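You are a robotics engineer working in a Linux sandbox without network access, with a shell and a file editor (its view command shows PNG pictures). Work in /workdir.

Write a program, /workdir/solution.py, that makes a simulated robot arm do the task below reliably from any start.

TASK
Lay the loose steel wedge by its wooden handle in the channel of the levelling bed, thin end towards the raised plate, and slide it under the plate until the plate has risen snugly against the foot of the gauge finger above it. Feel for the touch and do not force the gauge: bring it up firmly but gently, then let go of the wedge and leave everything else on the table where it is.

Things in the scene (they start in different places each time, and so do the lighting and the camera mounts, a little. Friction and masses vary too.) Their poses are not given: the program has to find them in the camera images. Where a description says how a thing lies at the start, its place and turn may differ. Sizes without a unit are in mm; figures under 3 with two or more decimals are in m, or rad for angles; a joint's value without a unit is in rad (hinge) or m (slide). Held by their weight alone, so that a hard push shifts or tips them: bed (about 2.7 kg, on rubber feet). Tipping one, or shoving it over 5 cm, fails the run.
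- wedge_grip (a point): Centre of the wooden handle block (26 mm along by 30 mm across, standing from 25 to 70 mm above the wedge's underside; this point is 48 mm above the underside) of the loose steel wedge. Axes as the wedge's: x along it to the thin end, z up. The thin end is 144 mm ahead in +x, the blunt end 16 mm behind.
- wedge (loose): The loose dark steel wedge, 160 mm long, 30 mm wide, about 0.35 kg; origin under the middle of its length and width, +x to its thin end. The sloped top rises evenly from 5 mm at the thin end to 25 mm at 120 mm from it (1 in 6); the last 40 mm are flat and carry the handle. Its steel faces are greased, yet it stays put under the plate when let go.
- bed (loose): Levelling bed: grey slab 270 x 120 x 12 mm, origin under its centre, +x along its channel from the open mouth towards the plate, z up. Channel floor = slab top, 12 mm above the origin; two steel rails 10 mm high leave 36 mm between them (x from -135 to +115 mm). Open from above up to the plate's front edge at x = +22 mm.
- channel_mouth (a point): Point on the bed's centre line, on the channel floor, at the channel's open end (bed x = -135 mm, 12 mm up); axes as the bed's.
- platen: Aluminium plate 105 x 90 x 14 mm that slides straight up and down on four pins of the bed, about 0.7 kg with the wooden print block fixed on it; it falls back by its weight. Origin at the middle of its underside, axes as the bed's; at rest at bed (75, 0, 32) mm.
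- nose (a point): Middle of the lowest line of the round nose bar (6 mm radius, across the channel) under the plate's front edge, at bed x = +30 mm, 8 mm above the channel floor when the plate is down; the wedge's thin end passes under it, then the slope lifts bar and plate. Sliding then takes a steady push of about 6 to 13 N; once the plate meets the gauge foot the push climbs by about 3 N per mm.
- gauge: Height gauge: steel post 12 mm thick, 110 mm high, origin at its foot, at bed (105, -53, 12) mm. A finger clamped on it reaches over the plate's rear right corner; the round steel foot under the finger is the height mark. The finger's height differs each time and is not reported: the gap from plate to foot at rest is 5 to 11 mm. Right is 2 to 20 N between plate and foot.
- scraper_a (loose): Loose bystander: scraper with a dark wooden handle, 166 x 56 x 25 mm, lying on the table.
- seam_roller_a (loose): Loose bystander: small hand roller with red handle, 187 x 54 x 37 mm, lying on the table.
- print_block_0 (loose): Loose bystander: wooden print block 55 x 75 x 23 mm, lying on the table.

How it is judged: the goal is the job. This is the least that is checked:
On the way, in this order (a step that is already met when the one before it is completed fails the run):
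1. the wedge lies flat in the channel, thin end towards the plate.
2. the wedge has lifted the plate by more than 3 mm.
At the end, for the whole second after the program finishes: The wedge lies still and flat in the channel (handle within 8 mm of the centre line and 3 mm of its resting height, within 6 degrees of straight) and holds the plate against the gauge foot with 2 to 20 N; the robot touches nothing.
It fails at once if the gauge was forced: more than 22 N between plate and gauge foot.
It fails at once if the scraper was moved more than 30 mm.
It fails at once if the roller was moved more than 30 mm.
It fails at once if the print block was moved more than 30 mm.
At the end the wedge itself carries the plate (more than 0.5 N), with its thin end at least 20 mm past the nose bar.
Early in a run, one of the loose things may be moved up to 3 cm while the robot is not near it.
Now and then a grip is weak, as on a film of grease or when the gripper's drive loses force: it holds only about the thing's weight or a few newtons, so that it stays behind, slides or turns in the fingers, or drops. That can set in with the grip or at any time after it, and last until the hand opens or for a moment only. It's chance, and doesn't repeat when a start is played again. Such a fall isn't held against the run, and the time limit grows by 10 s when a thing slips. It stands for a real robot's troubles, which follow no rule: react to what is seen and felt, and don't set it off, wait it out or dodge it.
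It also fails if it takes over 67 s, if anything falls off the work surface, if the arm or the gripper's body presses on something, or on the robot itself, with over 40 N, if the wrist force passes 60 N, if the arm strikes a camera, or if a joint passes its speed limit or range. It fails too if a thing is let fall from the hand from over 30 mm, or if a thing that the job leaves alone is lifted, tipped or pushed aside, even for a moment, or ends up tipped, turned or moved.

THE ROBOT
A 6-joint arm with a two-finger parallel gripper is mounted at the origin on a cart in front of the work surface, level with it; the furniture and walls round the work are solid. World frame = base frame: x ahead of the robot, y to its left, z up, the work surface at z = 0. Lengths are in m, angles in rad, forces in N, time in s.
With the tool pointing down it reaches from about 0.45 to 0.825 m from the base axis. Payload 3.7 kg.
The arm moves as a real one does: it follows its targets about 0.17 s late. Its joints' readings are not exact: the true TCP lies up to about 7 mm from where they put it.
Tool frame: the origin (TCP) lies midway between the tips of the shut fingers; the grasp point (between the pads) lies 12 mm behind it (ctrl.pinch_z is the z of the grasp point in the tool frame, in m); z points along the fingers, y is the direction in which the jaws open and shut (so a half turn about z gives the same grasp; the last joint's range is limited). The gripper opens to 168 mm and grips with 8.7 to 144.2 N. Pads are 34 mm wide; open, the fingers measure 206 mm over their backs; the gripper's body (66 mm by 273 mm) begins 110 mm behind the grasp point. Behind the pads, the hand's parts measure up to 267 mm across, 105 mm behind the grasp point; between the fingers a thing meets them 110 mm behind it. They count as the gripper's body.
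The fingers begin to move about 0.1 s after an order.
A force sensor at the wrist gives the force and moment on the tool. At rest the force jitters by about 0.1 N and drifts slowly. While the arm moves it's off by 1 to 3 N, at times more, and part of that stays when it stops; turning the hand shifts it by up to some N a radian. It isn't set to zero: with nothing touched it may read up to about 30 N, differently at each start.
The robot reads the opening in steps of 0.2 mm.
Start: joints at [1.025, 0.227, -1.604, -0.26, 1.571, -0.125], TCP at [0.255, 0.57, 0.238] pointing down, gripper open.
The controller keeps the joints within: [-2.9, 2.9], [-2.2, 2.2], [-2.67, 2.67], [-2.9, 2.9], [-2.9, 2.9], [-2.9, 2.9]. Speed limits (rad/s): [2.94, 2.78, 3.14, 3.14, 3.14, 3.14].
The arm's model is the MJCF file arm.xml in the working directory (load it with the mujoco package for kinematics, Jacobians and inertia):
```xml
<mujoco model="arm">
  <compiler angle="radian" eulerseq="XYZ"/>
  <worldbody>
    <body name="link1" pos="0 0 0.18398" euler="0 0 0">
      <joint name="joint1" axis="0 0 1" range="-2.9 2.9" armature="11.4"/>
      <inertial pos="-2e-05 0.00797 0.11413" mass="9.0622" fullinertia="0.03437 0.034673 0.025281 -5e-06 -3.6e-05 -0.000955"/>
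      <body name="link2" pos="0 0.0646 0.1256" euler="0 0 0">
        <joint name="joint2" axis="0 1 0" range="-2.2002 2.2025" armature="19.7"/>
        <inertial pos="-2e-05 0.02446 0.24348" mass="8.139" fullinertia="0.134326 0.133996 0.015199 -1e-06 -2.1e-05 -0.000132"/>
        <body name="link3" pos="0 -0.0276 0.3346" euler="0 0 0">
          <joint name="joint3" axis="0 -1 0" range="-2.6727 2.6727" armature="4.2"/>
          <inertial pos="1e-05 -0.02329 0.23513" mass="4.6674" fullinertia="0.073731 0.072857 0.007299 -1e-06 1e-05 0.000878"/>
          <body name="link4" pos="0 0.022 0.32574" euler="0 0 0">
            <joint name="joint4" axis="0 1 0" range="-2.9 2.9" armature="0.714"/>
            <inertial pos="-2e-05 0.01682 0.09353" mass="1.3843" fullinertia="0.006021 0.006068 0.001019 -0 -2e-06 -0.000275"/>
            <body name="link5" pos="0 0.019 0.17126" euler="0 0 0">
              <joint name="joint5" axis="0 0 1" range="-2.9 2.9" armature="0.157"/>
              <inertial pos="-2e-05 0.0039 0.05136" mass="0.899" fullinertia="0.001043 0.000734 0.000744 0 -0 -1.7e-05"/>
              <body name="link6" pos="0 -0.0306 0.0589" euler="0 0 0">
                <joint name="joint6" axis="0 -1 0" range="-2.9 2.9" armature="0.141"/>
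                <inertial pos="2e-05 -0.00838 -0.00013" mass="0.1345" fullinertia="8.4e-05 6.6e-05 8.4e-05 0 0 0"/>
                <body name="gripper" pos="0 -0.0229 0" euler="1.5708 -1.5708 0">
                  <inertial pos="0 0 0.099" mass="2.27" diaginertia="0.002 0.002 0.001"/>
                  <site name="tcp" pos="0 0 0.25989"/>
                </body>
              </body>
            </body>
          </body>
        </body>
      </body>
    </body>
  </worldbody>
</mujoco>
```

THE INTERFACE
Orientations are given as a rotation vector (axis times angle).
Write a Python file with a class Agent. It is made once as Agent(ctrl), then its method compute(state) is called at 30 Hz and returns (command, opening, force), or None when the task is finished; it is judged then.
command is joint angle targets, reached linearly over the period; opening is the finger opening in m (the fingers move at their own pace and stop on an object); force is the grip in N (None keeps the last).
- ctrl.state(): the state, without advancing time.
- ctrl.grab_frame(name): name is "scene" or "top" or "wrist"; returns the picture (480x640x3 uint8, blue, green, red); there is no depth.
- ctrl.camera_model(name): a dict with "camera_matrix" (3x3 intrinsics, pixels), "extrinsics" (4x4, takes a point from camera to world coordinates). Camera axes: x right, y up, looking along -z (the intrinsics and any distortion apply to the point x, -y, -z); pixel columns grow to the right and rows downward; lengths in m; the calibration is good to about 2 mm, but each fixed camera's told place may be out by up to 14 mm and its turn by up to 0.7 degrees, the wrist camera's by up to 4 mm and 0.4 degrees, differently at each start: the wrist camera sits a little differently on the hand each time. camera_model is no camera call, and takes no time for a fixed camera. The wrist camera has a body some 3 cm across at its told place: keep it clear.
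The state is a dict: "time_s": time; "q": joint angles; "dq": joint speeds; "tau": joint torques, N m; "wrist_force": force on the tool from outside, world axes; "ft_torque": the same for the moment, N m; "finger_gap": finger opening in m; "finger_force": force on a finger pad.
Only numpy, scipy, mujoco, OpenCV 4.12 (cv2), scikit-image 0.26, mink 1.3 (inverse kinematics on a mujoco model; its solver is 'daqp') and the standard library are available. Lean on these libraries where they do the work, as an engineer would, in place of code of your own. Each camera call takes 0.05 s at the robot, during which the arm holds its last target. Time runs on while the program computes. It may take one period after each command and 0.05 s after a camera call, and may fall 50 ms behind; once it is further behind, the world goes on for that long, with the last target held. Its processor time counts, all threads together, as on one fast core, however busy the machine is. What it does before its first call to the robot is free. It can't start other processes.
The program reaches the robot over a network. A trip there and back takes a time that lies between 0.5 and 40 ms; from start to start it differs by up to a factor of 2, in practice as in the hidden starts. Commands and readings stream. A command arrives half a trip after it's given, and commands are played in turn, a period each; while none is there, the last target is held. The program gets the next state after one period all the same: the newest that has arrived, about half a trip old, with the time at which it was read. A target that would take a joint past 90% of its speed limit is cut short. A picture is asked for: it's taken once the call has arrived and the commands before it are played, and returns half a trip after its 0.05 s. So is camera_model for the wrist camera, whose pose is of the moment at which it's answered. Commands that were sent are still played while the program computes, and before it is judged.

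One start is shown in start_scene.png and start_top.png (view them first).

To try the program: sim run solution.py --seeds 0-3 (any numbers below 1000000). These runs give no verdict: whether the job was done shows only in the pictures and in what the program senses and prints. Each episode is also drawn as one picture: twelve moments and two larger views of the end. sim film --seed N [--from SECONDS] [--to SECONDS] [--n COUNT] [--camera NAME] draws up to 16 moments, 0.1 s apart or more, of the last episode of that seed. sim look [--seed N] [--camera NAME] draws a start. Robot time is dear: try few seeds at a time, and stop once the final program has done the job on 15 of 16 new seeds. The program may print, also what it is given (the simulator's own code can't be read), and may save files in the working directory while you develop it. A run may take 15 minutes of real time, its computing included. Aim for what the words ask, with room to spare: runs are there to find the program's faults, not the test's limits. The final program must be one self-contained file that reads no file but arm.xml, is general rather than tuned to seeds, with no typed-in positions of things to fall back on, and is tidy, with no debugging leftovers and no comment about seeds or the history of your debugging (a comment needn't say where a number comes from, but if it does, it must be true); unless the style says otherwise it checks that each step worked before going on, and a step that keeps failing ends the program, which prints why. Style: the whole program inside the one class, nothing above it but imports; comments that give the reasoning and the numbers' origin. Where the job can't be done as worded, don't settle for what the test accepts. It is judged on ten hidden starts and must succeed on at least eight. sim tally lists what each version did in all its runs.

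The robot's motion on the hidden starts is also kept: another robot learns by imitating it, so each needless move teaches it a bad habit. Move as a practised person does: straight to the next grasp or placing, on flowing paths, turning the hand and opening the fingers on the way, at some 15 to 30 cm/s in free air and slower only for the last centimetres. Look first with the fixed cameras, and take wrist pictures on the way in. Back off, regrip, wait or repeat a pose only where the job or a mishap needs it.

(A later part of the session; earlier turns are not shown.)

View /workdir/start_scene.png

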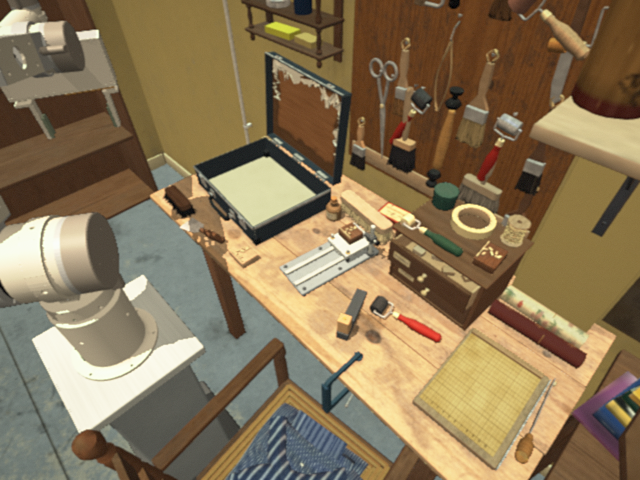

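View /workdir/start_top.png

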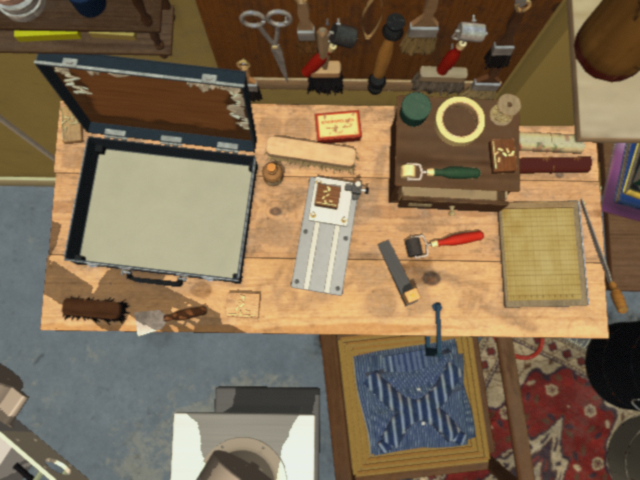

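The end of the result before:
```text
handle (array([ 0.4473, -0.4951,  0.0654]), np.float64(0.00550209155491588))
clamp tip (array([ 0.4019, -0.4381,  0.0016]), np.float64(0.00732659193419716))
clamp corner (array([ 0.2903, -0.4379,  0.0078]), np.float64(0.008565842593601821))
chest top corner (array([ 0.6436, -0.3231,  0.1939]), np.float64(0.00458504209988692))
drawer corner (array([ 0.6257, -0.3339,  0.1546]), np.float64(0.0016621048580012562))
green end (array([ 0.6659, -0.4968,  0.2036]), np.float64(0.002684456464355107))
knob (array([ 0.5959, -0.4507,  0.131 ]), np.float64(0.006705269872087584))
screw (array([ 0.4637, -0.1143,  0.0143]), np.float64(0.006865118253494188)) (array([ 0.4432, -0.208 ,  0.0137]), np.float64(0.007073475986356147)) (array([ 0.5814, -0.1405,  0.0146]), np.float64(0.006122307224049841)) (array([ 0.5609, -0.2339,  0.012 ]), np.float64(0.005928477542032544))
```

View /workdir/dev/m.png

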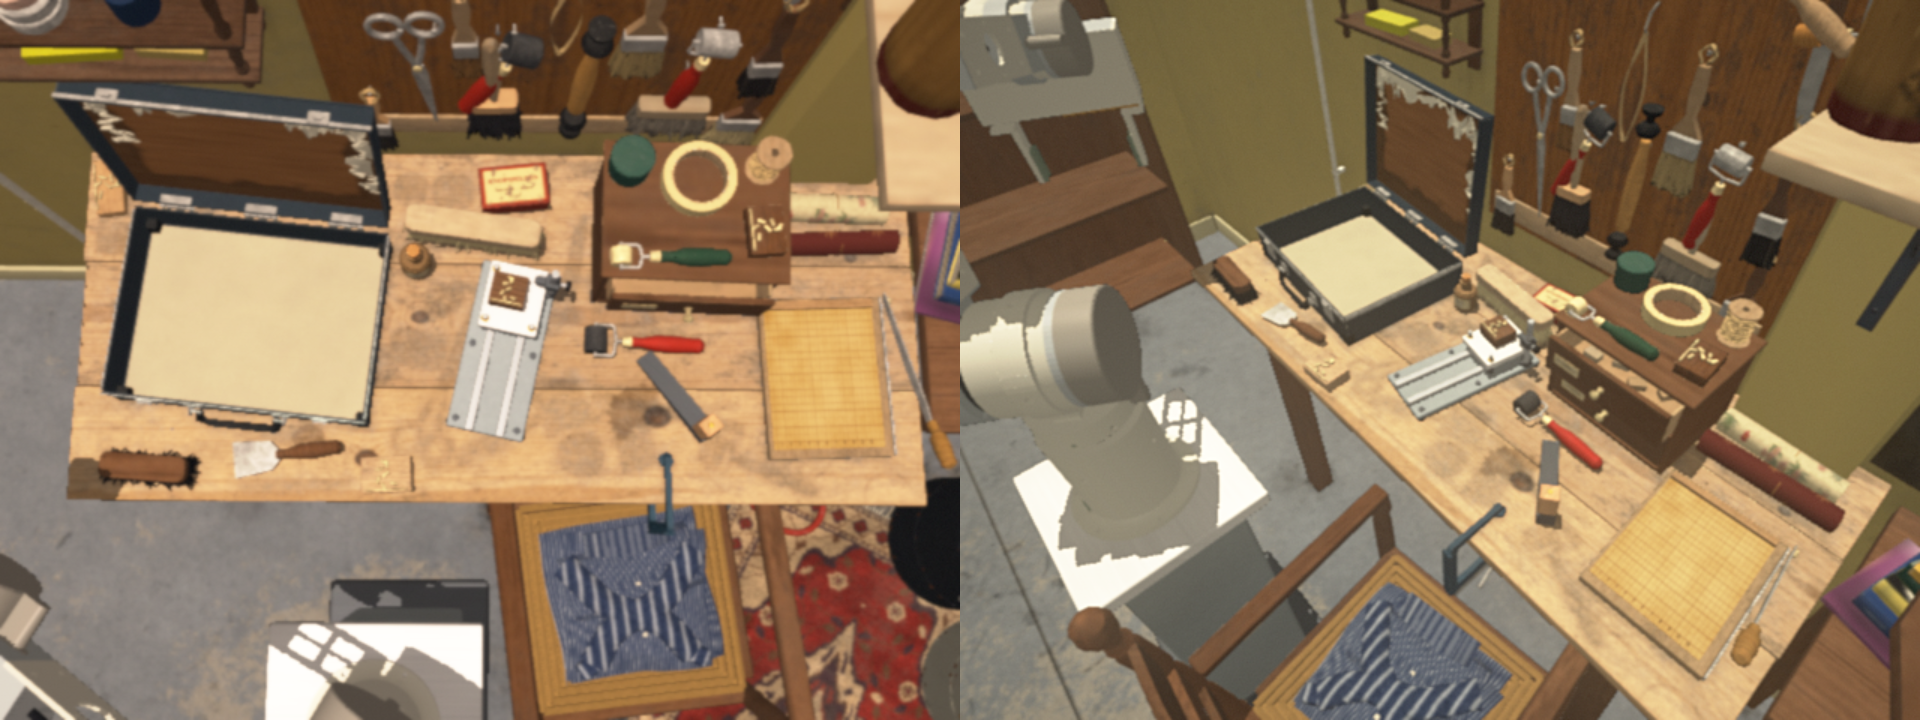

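```bash
cd /workdir; mkdir -p dev/looks; for s in $(seq 0 59); do for c in top scene; do p=$(sim look --seed $s --camera $c | cut -d' ' -f2); mv $p dev/looks/${c}_$s.png; done; done; python -c "
import cv2,numpy as np
R=[]
for s in (0,8,15,20,23,25):
  col=[]
  for c,sl in(('top',np.s_[120:360,220:540]),('scene',np.s_[160:400,200:520])):
    I=cv2.imread(f'dev/looks/{c}_{s}.png')[sl];F=I.astype(float)+4
    g=np.clip(F[...,0]/F[...,2]*200,0,255).astype('u1')
    col+=[I,cv2.cvtColor(g,8)]
  R.append(np.vstack(col))
cv2.imwrite('dev/m.png',np.hstack(R))"
```

View /workdir/dev/m.png

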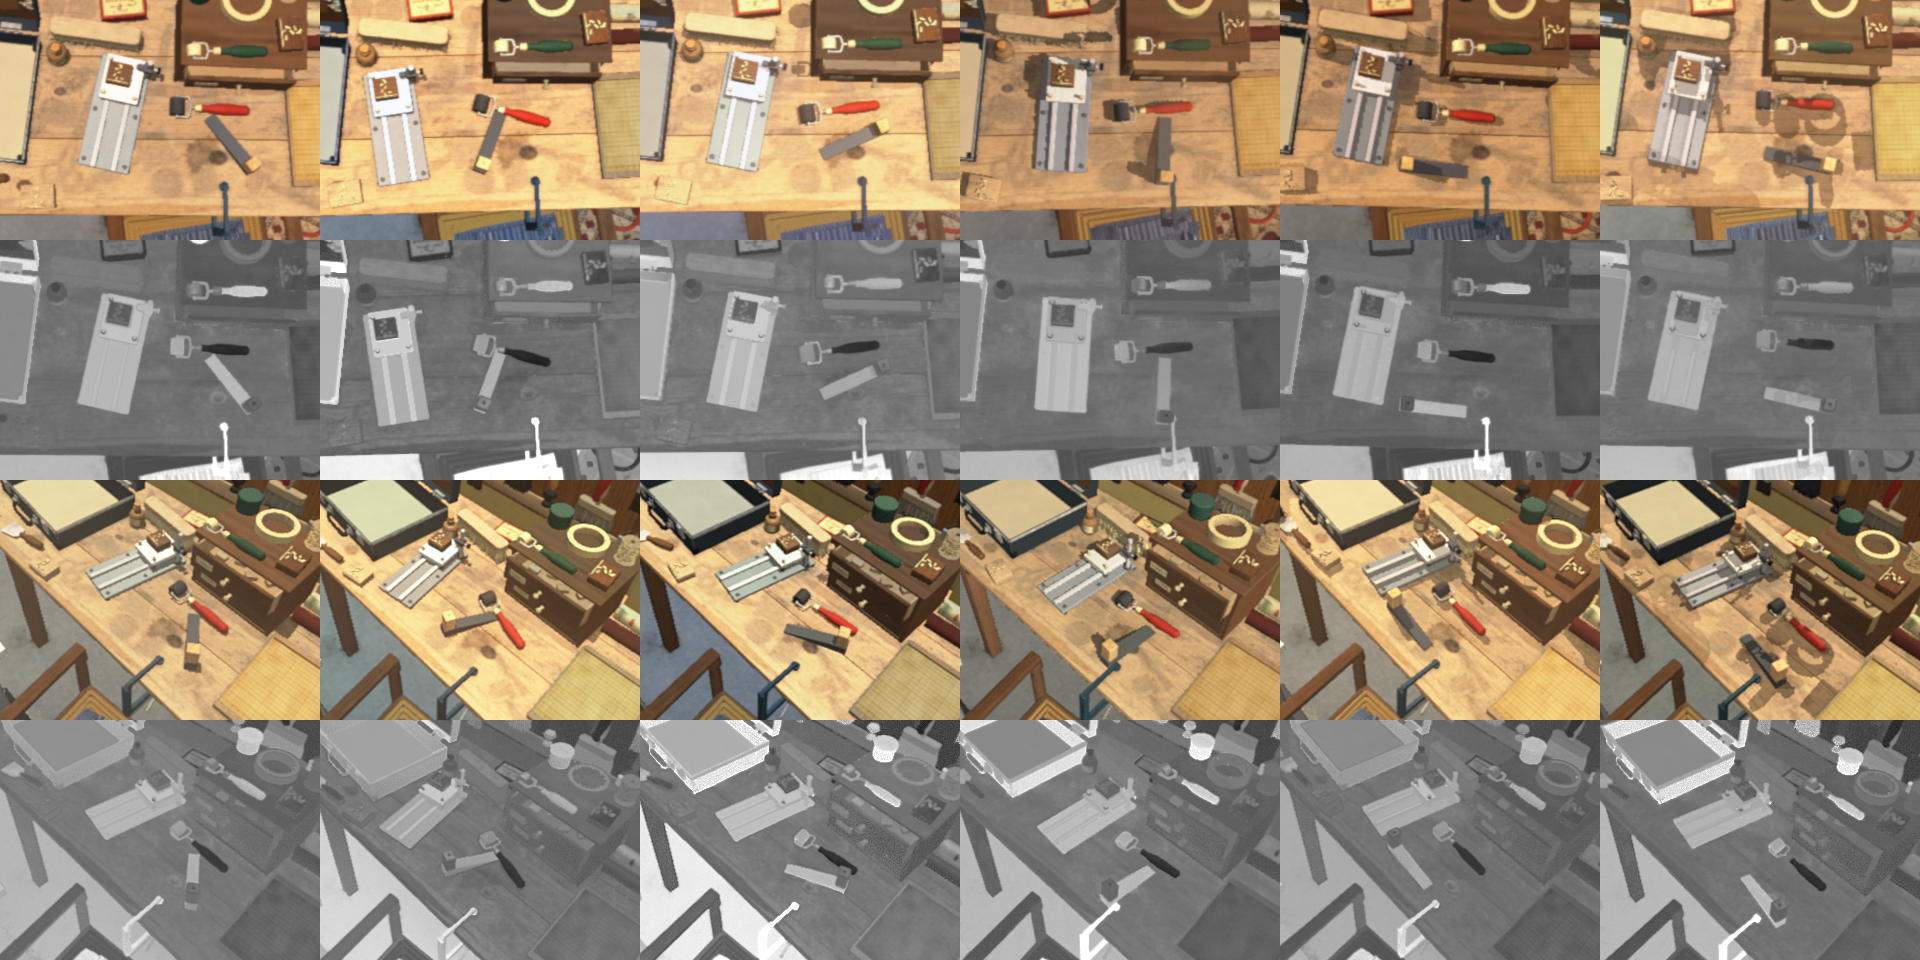

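```bash
cd /workdir; cat > dev/vis.py <<'E'
import itertools
from types import SimpleNamespace
import cv2
import numpy as np
from scipy.optimize import least_squares
from scipy.spatial.transform import Rotation

class Vis:
    TABLE, WOOD, STEEL = 0.55, 0.45, 0.87
    HIDDEN = 255
    def __init__(self):
        cv2.setNumThreads(1)
        blade = np.array([(x, y, z) for y in (-15, 15) for x, z in
                          ((-16, 0), (144, 0), (144, 5), (24, 25), (-16, 25))]) / 1000
        self.wedge_shape = [(blade, self.STEEL), (self.box((-13, 13), (-15, 15), (25, 70)), self.WOOD)]
        self.bed_shape = [(self.box((-135, 135), (-60, 60), (0, 12)), self.STEEL),
                          (self.box((22.5, 127.5), (-45, 45), (32, 46)), self.STEEL),
                          (self.box((56, 110), (-17, 33), (46, 68)), self.WOOD)]
    @staticmethod
    def box(*spans_mm):
        return np.array(list(itertools.product(*spans_mm))) / 1000
    @staticmethod
    def frame(pose):
        T = np.eye(4)
        T[:3, :3] = Rotation.from_euler("ZYX", pose[3:]).as_matrix()
        T[:3, 3] = pose[:3]
        return T
    @staticmethod
    def apply(T, points):
        return np.asarray(points) @ T[:3, :3].T + T[:3, 3]
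    def make_view(self, image, K, E):
        b, g, r = cv2.split(cv2.GaussianBlur(image.astype(np.float32), (3, 3), 0.6) + 4)
        value = cv2.max(cv2.max(b, g), r)
        P = K @ np.diag([1, -1, -1]) @ np.linalg.inv(E)[:3]
        return SimpleNamespace(image=image, grey=cv2.min(cv2.min(b, g), r) / value, value=value, P=P, eye=E[:3, 3],
                               focal=K[0, 0], hidden=np.zeros(value.shape, np.uint8))
    @staticmethod
    def project(view, points):
        h = points @ view.P[:, :3].T + view.P[:, 3]
        return h[..., :2] / h[..., 2:]
    @staticmethod
    def unproject(view, pixels, z):
        pixels = np.asarray(pixels, float)
        rays = np.insert(pixels, 2, 1, axis=-1) @ np.linalg.inv(view.P[:, :3]).T
        return view.eye + rays * (z - view.eye[2]) / rays[..., 2:]
    @staticmethod
    def paint(canvas, pixels, level):
        cv2.fillConvexPoly(canvas, cv2.convexHull(np.round(pixels * 16).astype(np.int32)), level, shift=4)

    def match(self, view, shape, pose, reach):
        T = self.frame(pose)
        centre = self.apply(T, shape[0][0].mean(0))
        per_m = view.focal / np.linalg.norm(centre - view.eye)
        scale = min(1, 400 / per_m)
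        parts = [self.project(view, self.apply(T, corners)) * scale for corners, _ in shape]
        low = np.floor(np.vstack(parts).min(0)) - 5
        size = (np.vstack(parts).max(0) + 6 - low).astype(int)
        template = np.full(size[::-1], self.TABLE, np.float32)
        for pixels, (_, level) in zip(parts, shape):
            self.paint(template, pixels - low, level)
        near = cv2.dilate((template != self.TABLE).astype(np.float32), np.ones((9, 9)))
        pad = int(reach * per_m * scale)
        crop = np.array([[scale, 0, pad - low[0]], [0, scale, pad - low[1]]])
        window = cv2.warpAffine(view.grey, crop, tuple(size + 2 * pad))
        seen = cv2.warpAffine(1 - view.hidden, crop, tuple(size + 2 * pad)).astype(np.float32)
        window = np.clip((window - view.split) / view.contrast, -0.75, 0.5) * seen
        template = (template - (self.TABLE + self.STEEL) / 2) * near
        template = np.where(template > 0, template / template[template > 0].sum(), template / -template[template < 0].sum())
        _, score, _, at = cv2.minMaxLoc(cv2.matchTemplate(window, template, cv2.TM_CCORR))
        moved = self.unproject(view, self.project(view, centre) + (np.array(at) - pad) / scale, centre[2])
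        return score, pose + np.r_[moved - centre, 0, 0, 0]

    def outline(self, view, shape, pose):
        T = self.frame(pose)
        labels = np.zeros(view.grey.shape, np.uint8)
        rows = []
        for label, (corners, _) in enumerate(shape, 1):
            pixels = self.project(view, self.apply(T, corners))
            self.paint(labels, pixels, label)
            hull = cv2.convexHull(pixels.astype(np.float32), returnPoints=False).ravel()
            for a, b in zip(hull, np.roll(hull, -1)):
                du, dv = pixels[b] - pixels[a]
                length = np.hypot(du, dv)
                count = int(min(length / 2, np.linalg.norm(corners[b] - corners[a]) / 0.003))
                if count:
                    points = np.linspace(corners[a], corners[b], count + 2)[1:-1]
                    rows.append(np.c_[points, np.tile((dv / length, -du / length, label), (count, 1))])
        rows = np.vstack(rows)
        points, normals, own = rows[:, :3], rows[:, 3:5], rows[:, 5].astype(int)
        labels[view.hidden > 0] = self.HIDDEN
        beside = (self.project(view, self.apply(T, points)) + 2 * normals).astype(np.float32)
        behind = cv2.remap(labels, beside[None], None, cv2.INTER_NEAREST, borderValue=self.HIDDEN)[0]
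        levels = np.array([self.TABLE] + [level for _, level in shape])
        step = levels[own] - levels[np.minimum(behind, own)]
        keep = step != 0
        return points[keep], normals[keep], step[keep]

    def fit(self, view, shape, pose, free=(0, 1, 3), reaches=(5, 3, 2)):
        pose, free = np.array(pose, float), list(free)
        for reach in reaches:
            points, normals, step = self.outline(view, shape, pose)
            if len(points) < 15:
                return 0.0, pose
            pixels = self.project(view, self.apply(self.frame(pose), points))
            offsets = np.arange(-reach - 1, reach + 1.1, 0.25)
            line = (pixels[:, None] + offsets[:, None] * normals[:, None]).astype(np.float32)
            profile = cv2.remap(view.grey, line, None, cv2.INTER_CUBIC, borderMode=cv2.BORDER_REPLICATE)
            fall = (profile[:, :-8] - profile[:, 8:]) * np.sign(step)[:, None]
            edges = pixels + offsets[4:-4][fall.argmax(1), None] * normals
            strength = np.clip(fall.max(1), 0, 0.5 * abs(step))
            weight = strength / 0.16

            def misses(values):
                pose[free] = values
                return ((self.project(view, self.apply(self.frame(pose), points)) - edges) * normals).sum(1)
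            best = least_squares(lambda v: weight * misses(v), pose[free], loss="cauchy", f_scale=0.7, x_scale="jac", max_nfev=5)
            miss = misses(best.x)
        return strength[abs(miss) < 1.2].sum() / (0.5 * abs(step)).sum(), pose

    def turned(self, shape, pose, angle):
        mid = shape[0][0].mean(0)
        new = pose + [0, 0, 0, angle, 0, 0]
        new[:3] += self.apply(self.frame(pose), mid) - self.apply(self.frame(new), mid)
        return new

    def find(self, view, shape, guess, reach, turns):
        return max((self.match(view, shape, self.turned(shape, guess, a), reach) for a in np.radians(turns)), key=lambda m: m[0])
E
cat > dev/t1.py <<'E'
from k import *
from vis import *
import time,sys
D=pickle.load(open(glob.glob('dev/p0*')[0],'rb'))
V=Vis();tiles=[]
def draw(V,v,shape,pose,I,s=1,col=(0,255,0)):
    for c,_ in shape:
        p=(V.project(v,V.apply(V.frame(pose),c))+.5)*s-.5
        cv2.polylines(I,[cv2.convexHull(np.round(p*16).astype('i4'))],True,col,1,cv2.LINE_AA,4)
if __name__=='__main__':
  for s in range(60):
    vs=[V.make_view(cv2.imread(f'dev/looks/{n}_{s}.png'),D[n][1]['camera_matrix'],D[n][1]['extrinsics']) for n in('top','scene')]
    t=time.time()
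    for v in vs:
        wood=np.median(v.grey[160:320,213:427]);v.contrast=0.55*wood;v.split=wood+v.contrast/2
    v,sc=vs
    sb,bed=V.find(v,V.bed_shape,np.array([.55,-.15,0,0,0,0]),.35,range(-42,43,6))
    qb,bed=V.fit(v,V.bed_shape,bed)
    sw,w=V.find(v,V.wedge_shape,np.array([.5,-.3,0,0,0,0]),.35,range(0,360,10))
    res=[]
    for a in(0,180):
        s1,w1=V.find(v,V.wedge_shape,w,.05,[a-4,a,a+4]);q1,w1=V.fit(v,V.wedge_shape,w1)
        s2,w2=V.find(sc,V.wedge_shape,w1,.08,[0]);q2,w2=V.fit(sc,V.wedge_shape,w2)
        res.append((q1+q2+s1+s2,np.array([s1,q1,s2,q2]),w1))
    res.sort(key=lambda r:-r[0]);w=res[0][2]
    print(s,'%.2f %.2f %.2f'%(time.time()-t,sb,qb),bed[[0,1,3]].round(3),w[[0,1,3]].round(3),res[0][1].round(2),(res[0][1]-res[1][1]).round(2))
    I=v.image.copy();draw(V,v,V.bed_shape,bed,I);draw(V,v,V.wedge_shape,w,I);tiles.append(I[150:330,270:510])
  tiles+=[tiles[0]*0]*4
  cv2.imwrite('dev/m.png',np.vstack([np.hstack(tiles[i:i+8]) for i in range(0,64,8)]))
E
OMP_NUM_THREADS=1 python dev/t1.py
```

View /workdir/dev/m.png

```text
0 0.21 0.92 0.85 [ 0.575 -0.189 -0.221] [ 0.449 -0.496  6.913] [0.9  0.72 0.62 0.75] [0.06 0.1  0.24 0.23]
1 0.20 0.91 0.84 [ 0.595 -0.108  0.216] [ 0.525 -0.378  4.032] [0.9  0.92 0.91 0.89] [0.08 0.36 0.33 0.36]
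2 0.20 0.86 0.88 [ 0.551 -0.169 -0.149] [ 0.531 -0.291  3.49 ] [0.89 0.78 0.85 0.85] [0.01 0.15 0.22 0.43]
3 0.19 0.84 0.90 [ 0.551 -0.139  0.05 ] [ 0.338 -0.023  4.729] [0.44 0.44 0.69 0.4 ] [-0.35  0.05  0.17  0.17]
4 0.20 0.86 0.90 [ 0.56  -0.146 -0.158] [ 0.557 -0.295  4.678] [0.75 0.74 0.55 0.57] [0.   0.2  0.08 0.08]
5 0.20 0.85 0.69 [ 0.543 -0.153 -0.074] [ 0.387 -0.359  5.898] [0.72 0.7  0.78 0.57] [-0.03  0.04  0.09  0.04]
6 0.19 0.82 0.90 [ 0.562 -0.128 -0.075] [ 0.348 -0.005  4.692] [0.44 0.44 0.58 0.4 ] [-0.27  0.04  0.17  0.14]
7 0.20 0.90 0.83 [ 0.57  -0.105 -0.103] [ 0.342 -0.149  1.583] [0.79 0.37 0.51 0.25] [ 0.36 -0.05 -0.16 -0.12]
8 0.20 0.81 0.88 [ 0.544 -0.096  0.152] [ 0.45  -0.298  5.955] [0.71 0.64 0.4  0.56] [-0.02  0.06  0.03  0.13]
9 0.20 0.90 0.89 [ 0.56  -0.176 -0.084] [ 0.537 -0.354  4.56 ] [0.82 0.84 0.84 0.76] [0.03 0.38 0.19 0.26]
10 0.20 0.84 0.79 [ 0.547 -0.146  0.071] [ 0.325 -0.227  3.338] [0.79 0.46 0.58 0.33] [ 0.32 -0.04  0.36  0.14]
11 0.20 0.93 0.80 [ 0.523 -0.175 -0.214] [ 0.564 -0.395  3.858] [0.9  0.72 0.91 0.57] [0.02 0.17 0.3  0.22]
12 0.20 0.85 0.90 [ 0.563 -0.117 -0.168] [ 0.566 -0.353  4.203] [0.81 0.6  0.88 0.62] [0.02 0.15 0.23 0.12]
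13 0.20 0.85 0.84 [ 0.569 -0.169 -0.087] [ 0.406 -0.324  5.847] [0.87 0.91 0.87 0.74] [-0.    0.2   0.19  0.27]
14 0.21 0.91 0.78 [ 0.576 -0.135 -0.024] [ 0.3   -0.253  3.335] [0.8  0.44 0.61 0.33] [0.33 0.02 0.34 0.1 ]
15 0.18 0.85 0.83 [ 0.581 -0.16  -0.195] [ 0.329 -0.022  4.715] [0.42 0.44 0.59 0.39] [-0.31  0.03  0.17  0.13]
16 0.19 0.87 0.83 [ 0.542 -0.198 -0.032] [ 0.456 -0.458  5.898] [0.74 0.57 0.65 0.54] [0.08 0.15 0.1  0.16]
17 0.20 0.84 0.84 [ 0.571 -0.158 -0.037] [ 0.331 -0.249  3.324] [0.79 0.44 0.66 0.34] [ 0.33 -0.08  0.37  0.08]
18 0.20 0.86 0.72 [ 0.57  -0.149 -0.172] [ 0.317 -0.257  3.318] [0.81 0.49 0.55 0.34] [ 0.33 -0.01  0.3   0.09]
19 0.20 0.84 0.69 [ 0.555 -0.159 -0.168] [ 0.539 -0.411  2.286] [0.97 0.85 0.82 0.54] [0.15 0.2  0.11 0.11]
20 0.18 0.88 0.89 [ 0.572 -0.163 -0.073] [ 0.324 -0.23   3.342] [0.78 0.45 0.68 0.34] [0.31 0.04 0.33 0.07]
21 0.18 0.85 0.80 [ 0.533 -0.121 -0.203] [ 0.515 -0.247  3.946] [0.89 0.8  0.86 0.84] [0.05 0.16 0.3  0.31]
22 0.18 0.84 0.75 [ 0.512 -0.186  0.056] [ 0.482 -0.322  5.155] [0.79 0.79 0.52 0.49] [-0.03  0.1   0.03  0.05]
23 0.17 0.88 0.89 [ 0.595 -0.127 -0.195] [ 0.323 -0.216  3.277] [0.8  0.45 0.57 0.33] [0.33 0.04 0.29 0.14]
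24 0.17 0.86 0.86 [ 0.554 -0.204  0.002] [ 0.534 -0.482  2.306] [0.8  0.83 0.84 0.63] [0.18 0.19 0.17 0.13]
25 0.20 0.86 0.89 [ 0.584 -0.118 -0.207] [ 0.323 -0.223  3.294] [0.77 0.44 0.7  0.33] [ 0.32 -0.01  0.37  0.09]
26 0.20 0.87 0.88 [ 0.553 -0.144  0.098] [ 0.327 -0.01   4.713] [0.44 0.44 0.65 0.37] [-0.35  0.09  0.18  0.12]
27 0.19 0.89 0.88 [ 0.581 -0.13  -0.099] [ 0.526 -0.381  3.823] [0.87 0.72 0.87 0.85] [0.07 0.23 0.4  0.37]
28 0.19 0.89 0.87 [ 0.555 -0.12   0.069] [ 0.515 -0.31   2.615] [0.91 0.84 0.58 0.47] [0.09 0.23 0.13 0.33]
29 0.19 0.91 0.90 [ 0.542 -0.174 -0.116] [ 0.454 -0.303  5.095] [0.87 0.81 0.8  0.53] [0.04 0.09 0.09 0.05]
30 0.20 0.87 0.85 [ 0.563 -0.154  0.02 ] [ 0.472 -0.336  4.756] [0.83 0.87 0.84 0.64] [0.07 0.29 0.13 0.19]
31 0.21 0.90 0.88 [ 0.601 -0.181 -0.017] [ 0.564 -0.291  3.731] [0.89 0.85 0.61 0.74] [0.07 0.2  0.16 0.24]
32 0.20 0.88 0.89 [ 0.552 -0.161 -0.074] [ 0.568 -0.31   3.263] [0.89 0.88 0.84 0.71] [0.1  0.25 0.21 0.22]
33 0.19 0.88 0.85 [ 0.532 -0.152 -0.106] [ 0.51  -0.379  1.872] [0.89 0.91 0.61 0.7 ] [0.17 0.3  0.21 0.17]
34 0.20 0.83 0.85 [ 0.553 -0.139  0.094] [ 0.336 -0.248  3.329] [0.73 0.45 0.63 0.34] [ 0.29 -0.03  0.42 -0.02]
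35 0.20 0.86 0.88 [ 0.561 -0.159 -0.115] [ 0.329 -0.006  4.706] [0.42 0.44 0.75 0.37] [-0.32  0.04  0.21  0.13]
36 0.19 0.85 0.87 [ 0.523 -0.196 -0.036] [ 0.318 -0.027  4.72 ] [0.42 0.44 0.76 0.43] [-0.35  0.02  0.23  0.17]
37 0.19 0.89 0.91 [ 0.493 -0.225  0.073] [ 0.381 -0.358  5.888] [0.83 0.71 0.41 0.58] [-0.    0.1   0.03  0.27]
38 0.19 0.88 0.83 [ 0.514 -0.169  0.08 ] [ 0.316 -0.022  4.708] [0.43 0.44 0.63 0.38] [-0.31  0.03  0.2   0.12]
39 0.21 0.86 0.90 [ 0.557 -0.164 -0.07 ] [ 0.525 -0.441  2.043] [0.96 0.85 0.55 0.54] [0.17 0.23 0.09 0.22]
40 0.20 0.89 0.83 [ 0.581 -0.159 -0.222] [ 0.49  -0.482  2.101] [0.92 0.84 0.83 0.74] [0.15 0.24 0.14 0.32]
41 0.19 0.88 0.91 [ 0.486 -0.227 -0.017] [ 0.294 -0.241  3.304] [0.79 0.44 0.56 0.35] [ 0.32 -0.03  0.01  0.05]
42 0.20 0.81 0.88 [ 0.573 -0.155  0.06 ] [ 0.499 -0.402  2.217] [0.89 0.82 0.82 0.89] [0.12 0.2  0.15 0.41]
43 0.20 0.85 0.90 [ 0.549 -0.212  0.172] [ 0.339 -0.174  1.581] [0.78 0.38 0.52 0.24] [ 0.34 -0.04 -0.15 -0.13]
44 0.21 0.93 0.87 [ 0.514 -0.204  0.219] [ 0.386 -0.35   6.15 ] [0.86 0.87 0.82 0.58] [0.08 0.21 0.19 0.09]
45 0.20 0.85 0.89 [ 0.538 -0.103  0.151] [ 0.523 -0.43   2.055] [0.95 0.85 0.78 0.65] [0.23 0.22 0.12 0.18]
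46 0.20 0.90 0.84 [ 0.561 -0.21   0.095] [ 0.399 -0.397  6.665] [0.81 0.82 0.49 0.58] [-0.02  0.23  0.04  0.38]
47 0.21 0.87 0.81 [ 0.559 -0.187  0.234] [ 0.531 -0.414  4.025] [0.88 0.91 0.81 0.57] [0.06 0.32 0.27 0.21]
48 0.21 0.90 0.81 [ 0.546 -0.145  0.112] [ 0.392 -0.259  5.943] [0.82 0.82 0.69 0.66] [0.08 0.12 0.06 0.13]
49 0.20 0.80 0.89 [ 0.588 -0.163  0.052] [ 0.325 -0.173  1.533] [0.78 0.4  0.45 0.25] [ 0.35 -0.04 -0.17 -0.14]
50 0.21 0.90 0.83 [ 0.54  -0.184  0.117] [ 0.314 -0.242  3.291] [0.8  0.43 0.56 0.35] [ 0.33 -0.07  0.26  0.08]
51 0.22 0.86 0.91 [ 0.553 -0.14  -0.167] [ 0.596 -0.263  3.987] [0.86 0.79 0.74 0.9 ] [0.04 0.19 0.17 0.46]
52 0.22 0.92 0.92 [ 0.557 -0.119 -0.208] [ 0.506 -0.237  3.192] [0.91 0.89 0.86 0.66] [-0.04  0.14  0.15  0.16]
53 0.21 0.89 0.81 [ 0.533 -0.161  0.172] [ 0.382 -0.39   0.156] [0.91 0.88 0.74 0.59] [0.05 0.32 0.23 0.1 ]
54 0.20 0.81 0.80 [ 0.53  -0.199  0.032] [ 0.33  -0.005  4.709] [0.43 0.42 0.75 0.38] [-0.3   0.02  0.21  0.13]
55 0.21 0.90 0.91 [ 0.578 -0.11  -0.099] [ 0.429 -0.21   5.782] [0.86 0.78 0.37 0.55] [0.25 0.04 0.   0.14]
56 0.22 0.88 0.89 [ 0.583 -0.182  0.125] [ 0.469 -0.38   2.062] [0.9  0.82 0.87 0.86] [0.07 0.19 0.16 0.41]
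57 0.20 0.89 0.84 [ 0.533 -0.144  0.176] [ 0.579 -0.266  4.086] [0.83 0.76 0.77 0.9 ] [0.17 0.11 0.25 0.38]
58 0.20 0.83 0.90 [ 0.561 -0.115 -0.136] [ 0.326 -0.218  3.303] [0.79 0.44 0.7  0.34] [ 0.32 -0.04  0.37  0.09]
59 0.19 0.84 0.87 [ 0.539 -0.13   0.077] [ 0.565 -0.28   4.216] [0.77 0.56 0.75 0.58] [0.04 0.06 0.21 0.15]
```

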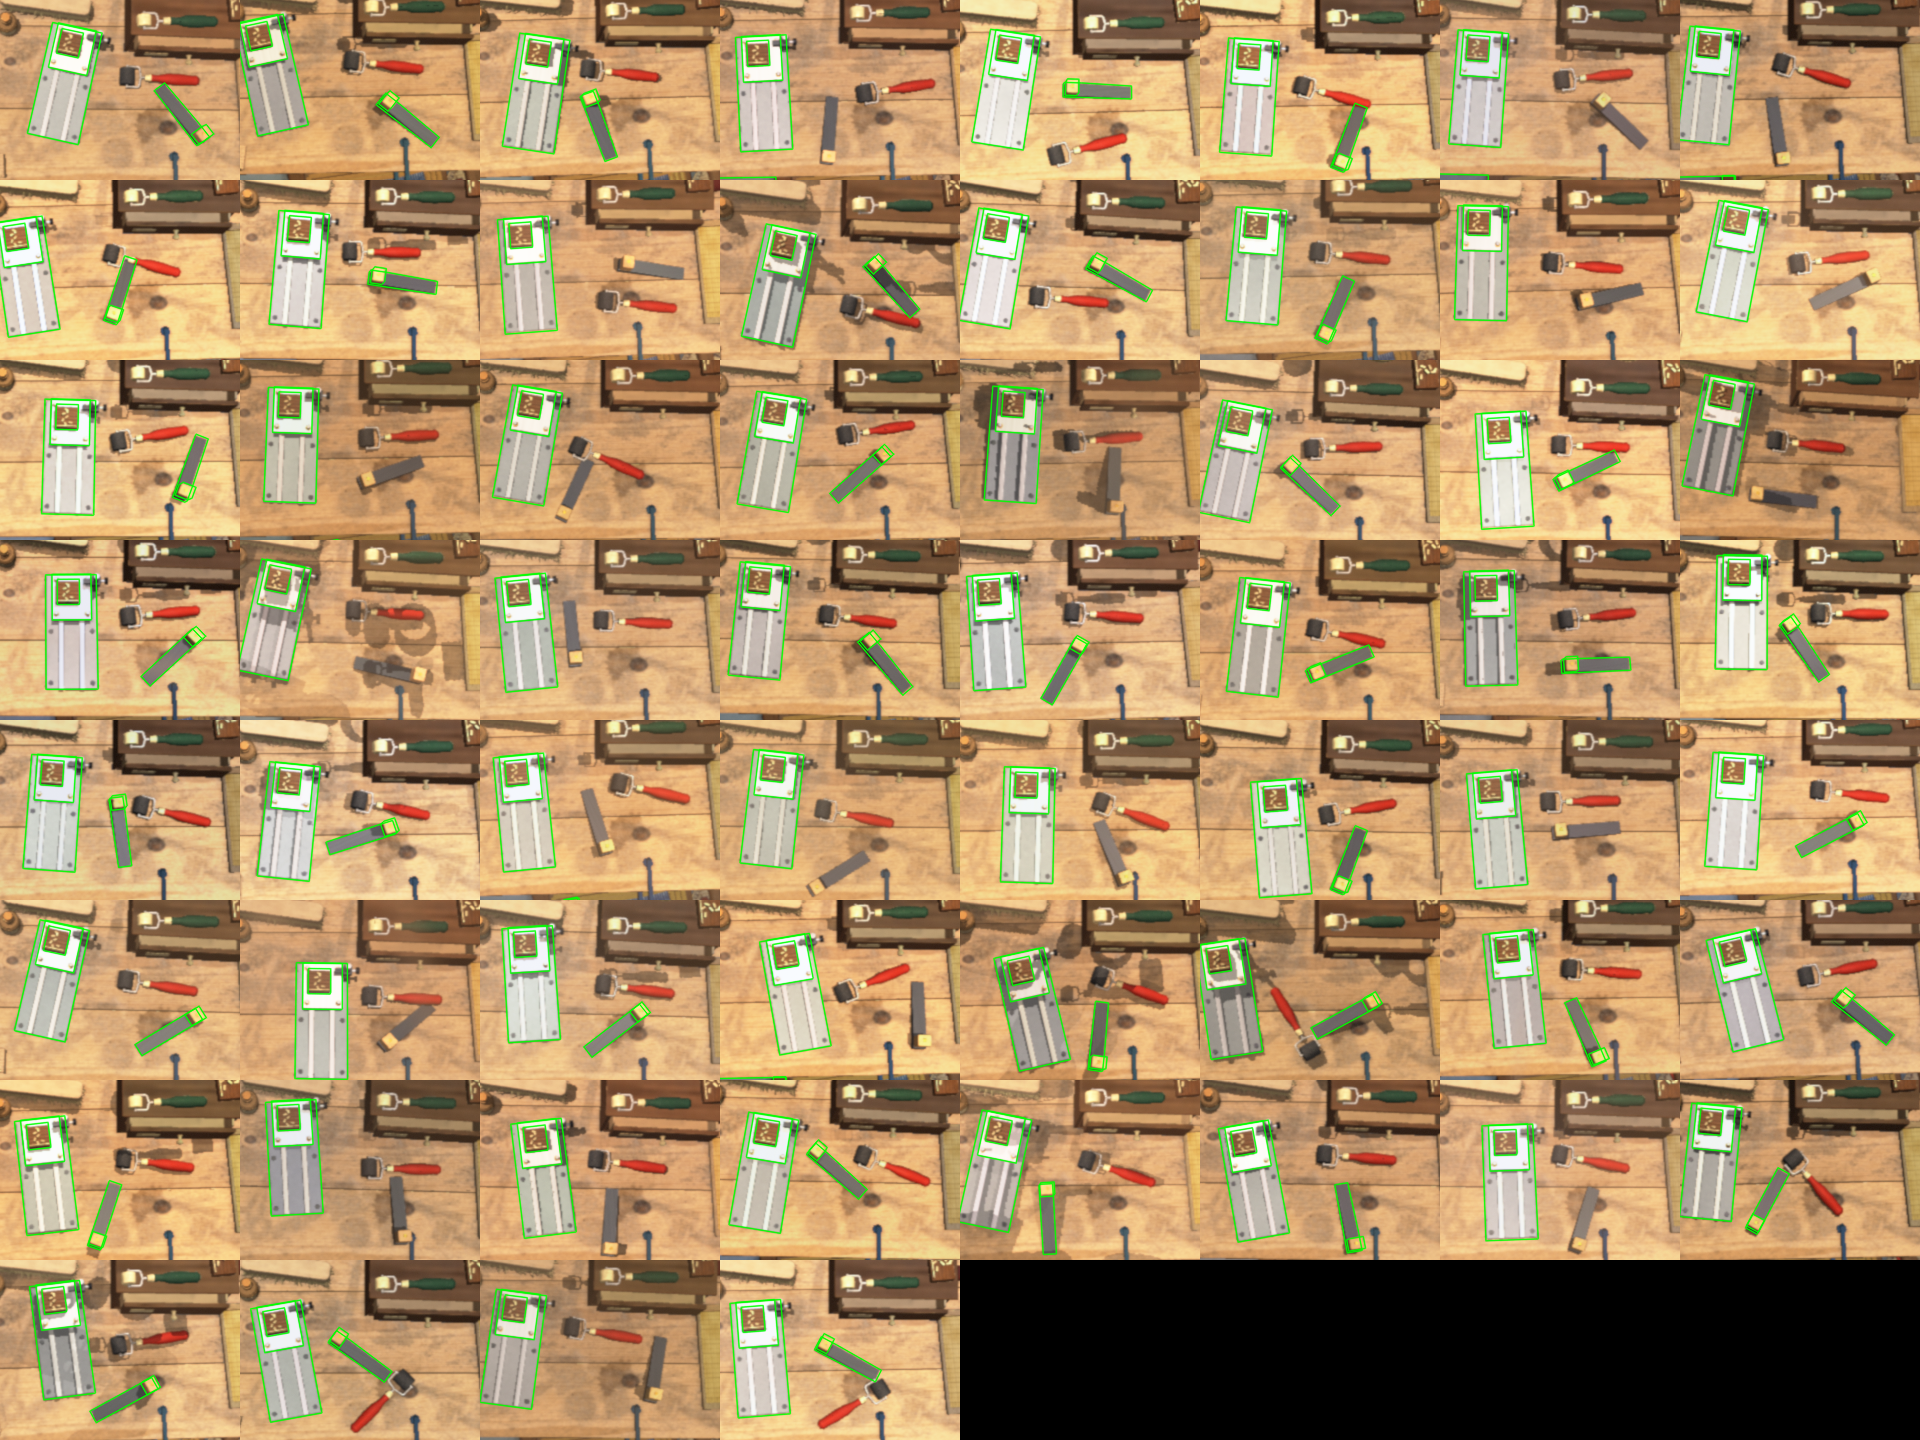

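```bash
cd /workdir; cat > dev/probe1.py <<'E'
import numpy as np, pickle, time, mujoco, mink
from scipy.spatial.transform import Rotation
class Agent:
    def __init__(s,c):
        s.c=c;s.m=mujoco.MjModel.from_xml_path('arm.xml');s.cf=mink.Configuration(s.m)
        s.task=mink.FrameTask('tcp','site',1,0.3);s.g=s.run();s.log=[];s.pics=[]
    def ik(s,p):
        T=np.eye(4);T[:3,:3]=Rotation.from_euler('ZYX',p[3:]).as_matrix()@np.diag([1,-1,-1]);T[:3,3]=p[:3]
        s.task.set_target(mink.SE3.from_matrix(T))
        for i in range(3): s.cf.integrate_inplace(mink.solve_ik(s.cf,[s.task],1,'daqp',1e-8),1)
        return s.cf.q.copy()
    def pic(s):
        a=s.c.state();I=s.c.grab_frame('wrist');b=s.c.state();M=s.c.camera_model('wrist');c=s.c.state()
        s.pics.append((I,M,a,b,c));print(len(s.pics)-1,s.st['time_s'],a['time_s'],b['time_s'],c['time_s'])
    def mv(s,p,T,op,pics=()):
        n=int(T*30);p0=s.p;p=np.array(p,float)
        for i in range(1,n+1):
            u=i/n;s.p=p0+(p-p0)*(10*u**3-15*u**4+6*u**5)
            yield s.ik(s.p),op,40
            if i in [int(f*n) for f in pics]: s.pic()
    def run(s):
        s.cf.update(s.st['q']);s.p=np.array([.255,.57,.238,1.15,0,0])
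        yield from s.mv([.5,.1,.22,0,0,0],2.2,.07)
        yield from s.mv([.46,-.16,.12,-.22,0,0],1.8,.03,(.5,.7,.85))
        yield from s.mv(s.p,.7,.03,(1,))
        yield from s.mv([.447,-.495,.14,.63,0,0],2,.07,(.6,.8))
        yield from s.mv(s.p,.7,.07,(1,))
        yield from s.mv([.447,-.495,.085,.63,0,0],.8,.07,(.6,))
        yield from s.mv(s.p,.7,.07,(1,))
        pickle.dump((s.log,s.pics,s.c.grab_frame('scene')),open('/workdir/dev/p1.pkl','wb'))
    def compute(s,st):
        s.st=st;r=next(s.g,None)
        if r: s.log.append((st,r[0],s.p))
        return r
E
sim run dev/probe1.py --seeds 0; cat > dev/t2.py <<'E'
from k import *
log,pics,sc=pickle.load(open('dev/p1.pkl','rb'))
for I,M,a,b,c in pics: print((np.linalg.inv(fk(c['q']))@M['extrinsics'])[:3,2:].T.ravel())
I=[p[0] for p in pics];I[7]=sc
cv2.imwrite('dev/m.png',np.vstack([np.hstack(I[i:i+3]) for i in (0,3,6)]))
E
python dev/t2.py; python -c "import matplotlib"
```

View /workdir/dev/m.png

```text
seed 0: ran (11.21 s)
  peaks (forces smoothed over 0.04 s; joint_speed as a share of its limit): {'wrist_N': 4.13, 'joint_speed': 0.38}
  printed:
    0 3.0917 3.0917 3.175 3.2
    1 3.5333 3.5333 3.6167 3.6417
    2 3.9083 3.9083 3.9917 4.0083
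    3 5.0083 5.0083 5.0833 5.1083
    4 6.3083 6.3083 6.3833 6.4083
    5 6.8083 6.8083 6.8833 6.9083
    6 8.0083 8.0083 8.0917 8.1167
    7 8.5833 8.5833 8.6667 8.6917
    8 9.725 9.725 9.8 9.825
seed 0 drawn, picture: /workdir/pics/film_2_0.png
1 run
[ 0.2517 -0.0008 -0.9678  0.0862  0.0217 -0.2208]
[ 0.2515 -0.0008 -0.9678  0.086   0.0219 -0.2208]
[ 0.2518 -0.0004 -0.9678  0.086   0.0239 -0.2201]
[ 0.2518 -0.0004 -0.9678  0.086   0.0239 -0.2201]
[ 0.2518 -0.0004 -0.9678  0.086   0.0239 -0.2201]
[ 0.2518  0.0004 -0.9678  0.0867  0.023  -0.22  ]
[ 0.2518 -0.0004 -0.9678  0.086   0.0239 -0.2201]
[ 0.2518 -0.0008 -0.9678  0.086   0.0239 -0.2212]
[ 0.2518 -0.0004 -0.9678  0.086   0.0239 -0.2201]
Traceback (most recent call last):
  File "<string>", line 1, in <module>
    import matplotlib
ModuleNotFoundError: No module named 'matplotlib'
```

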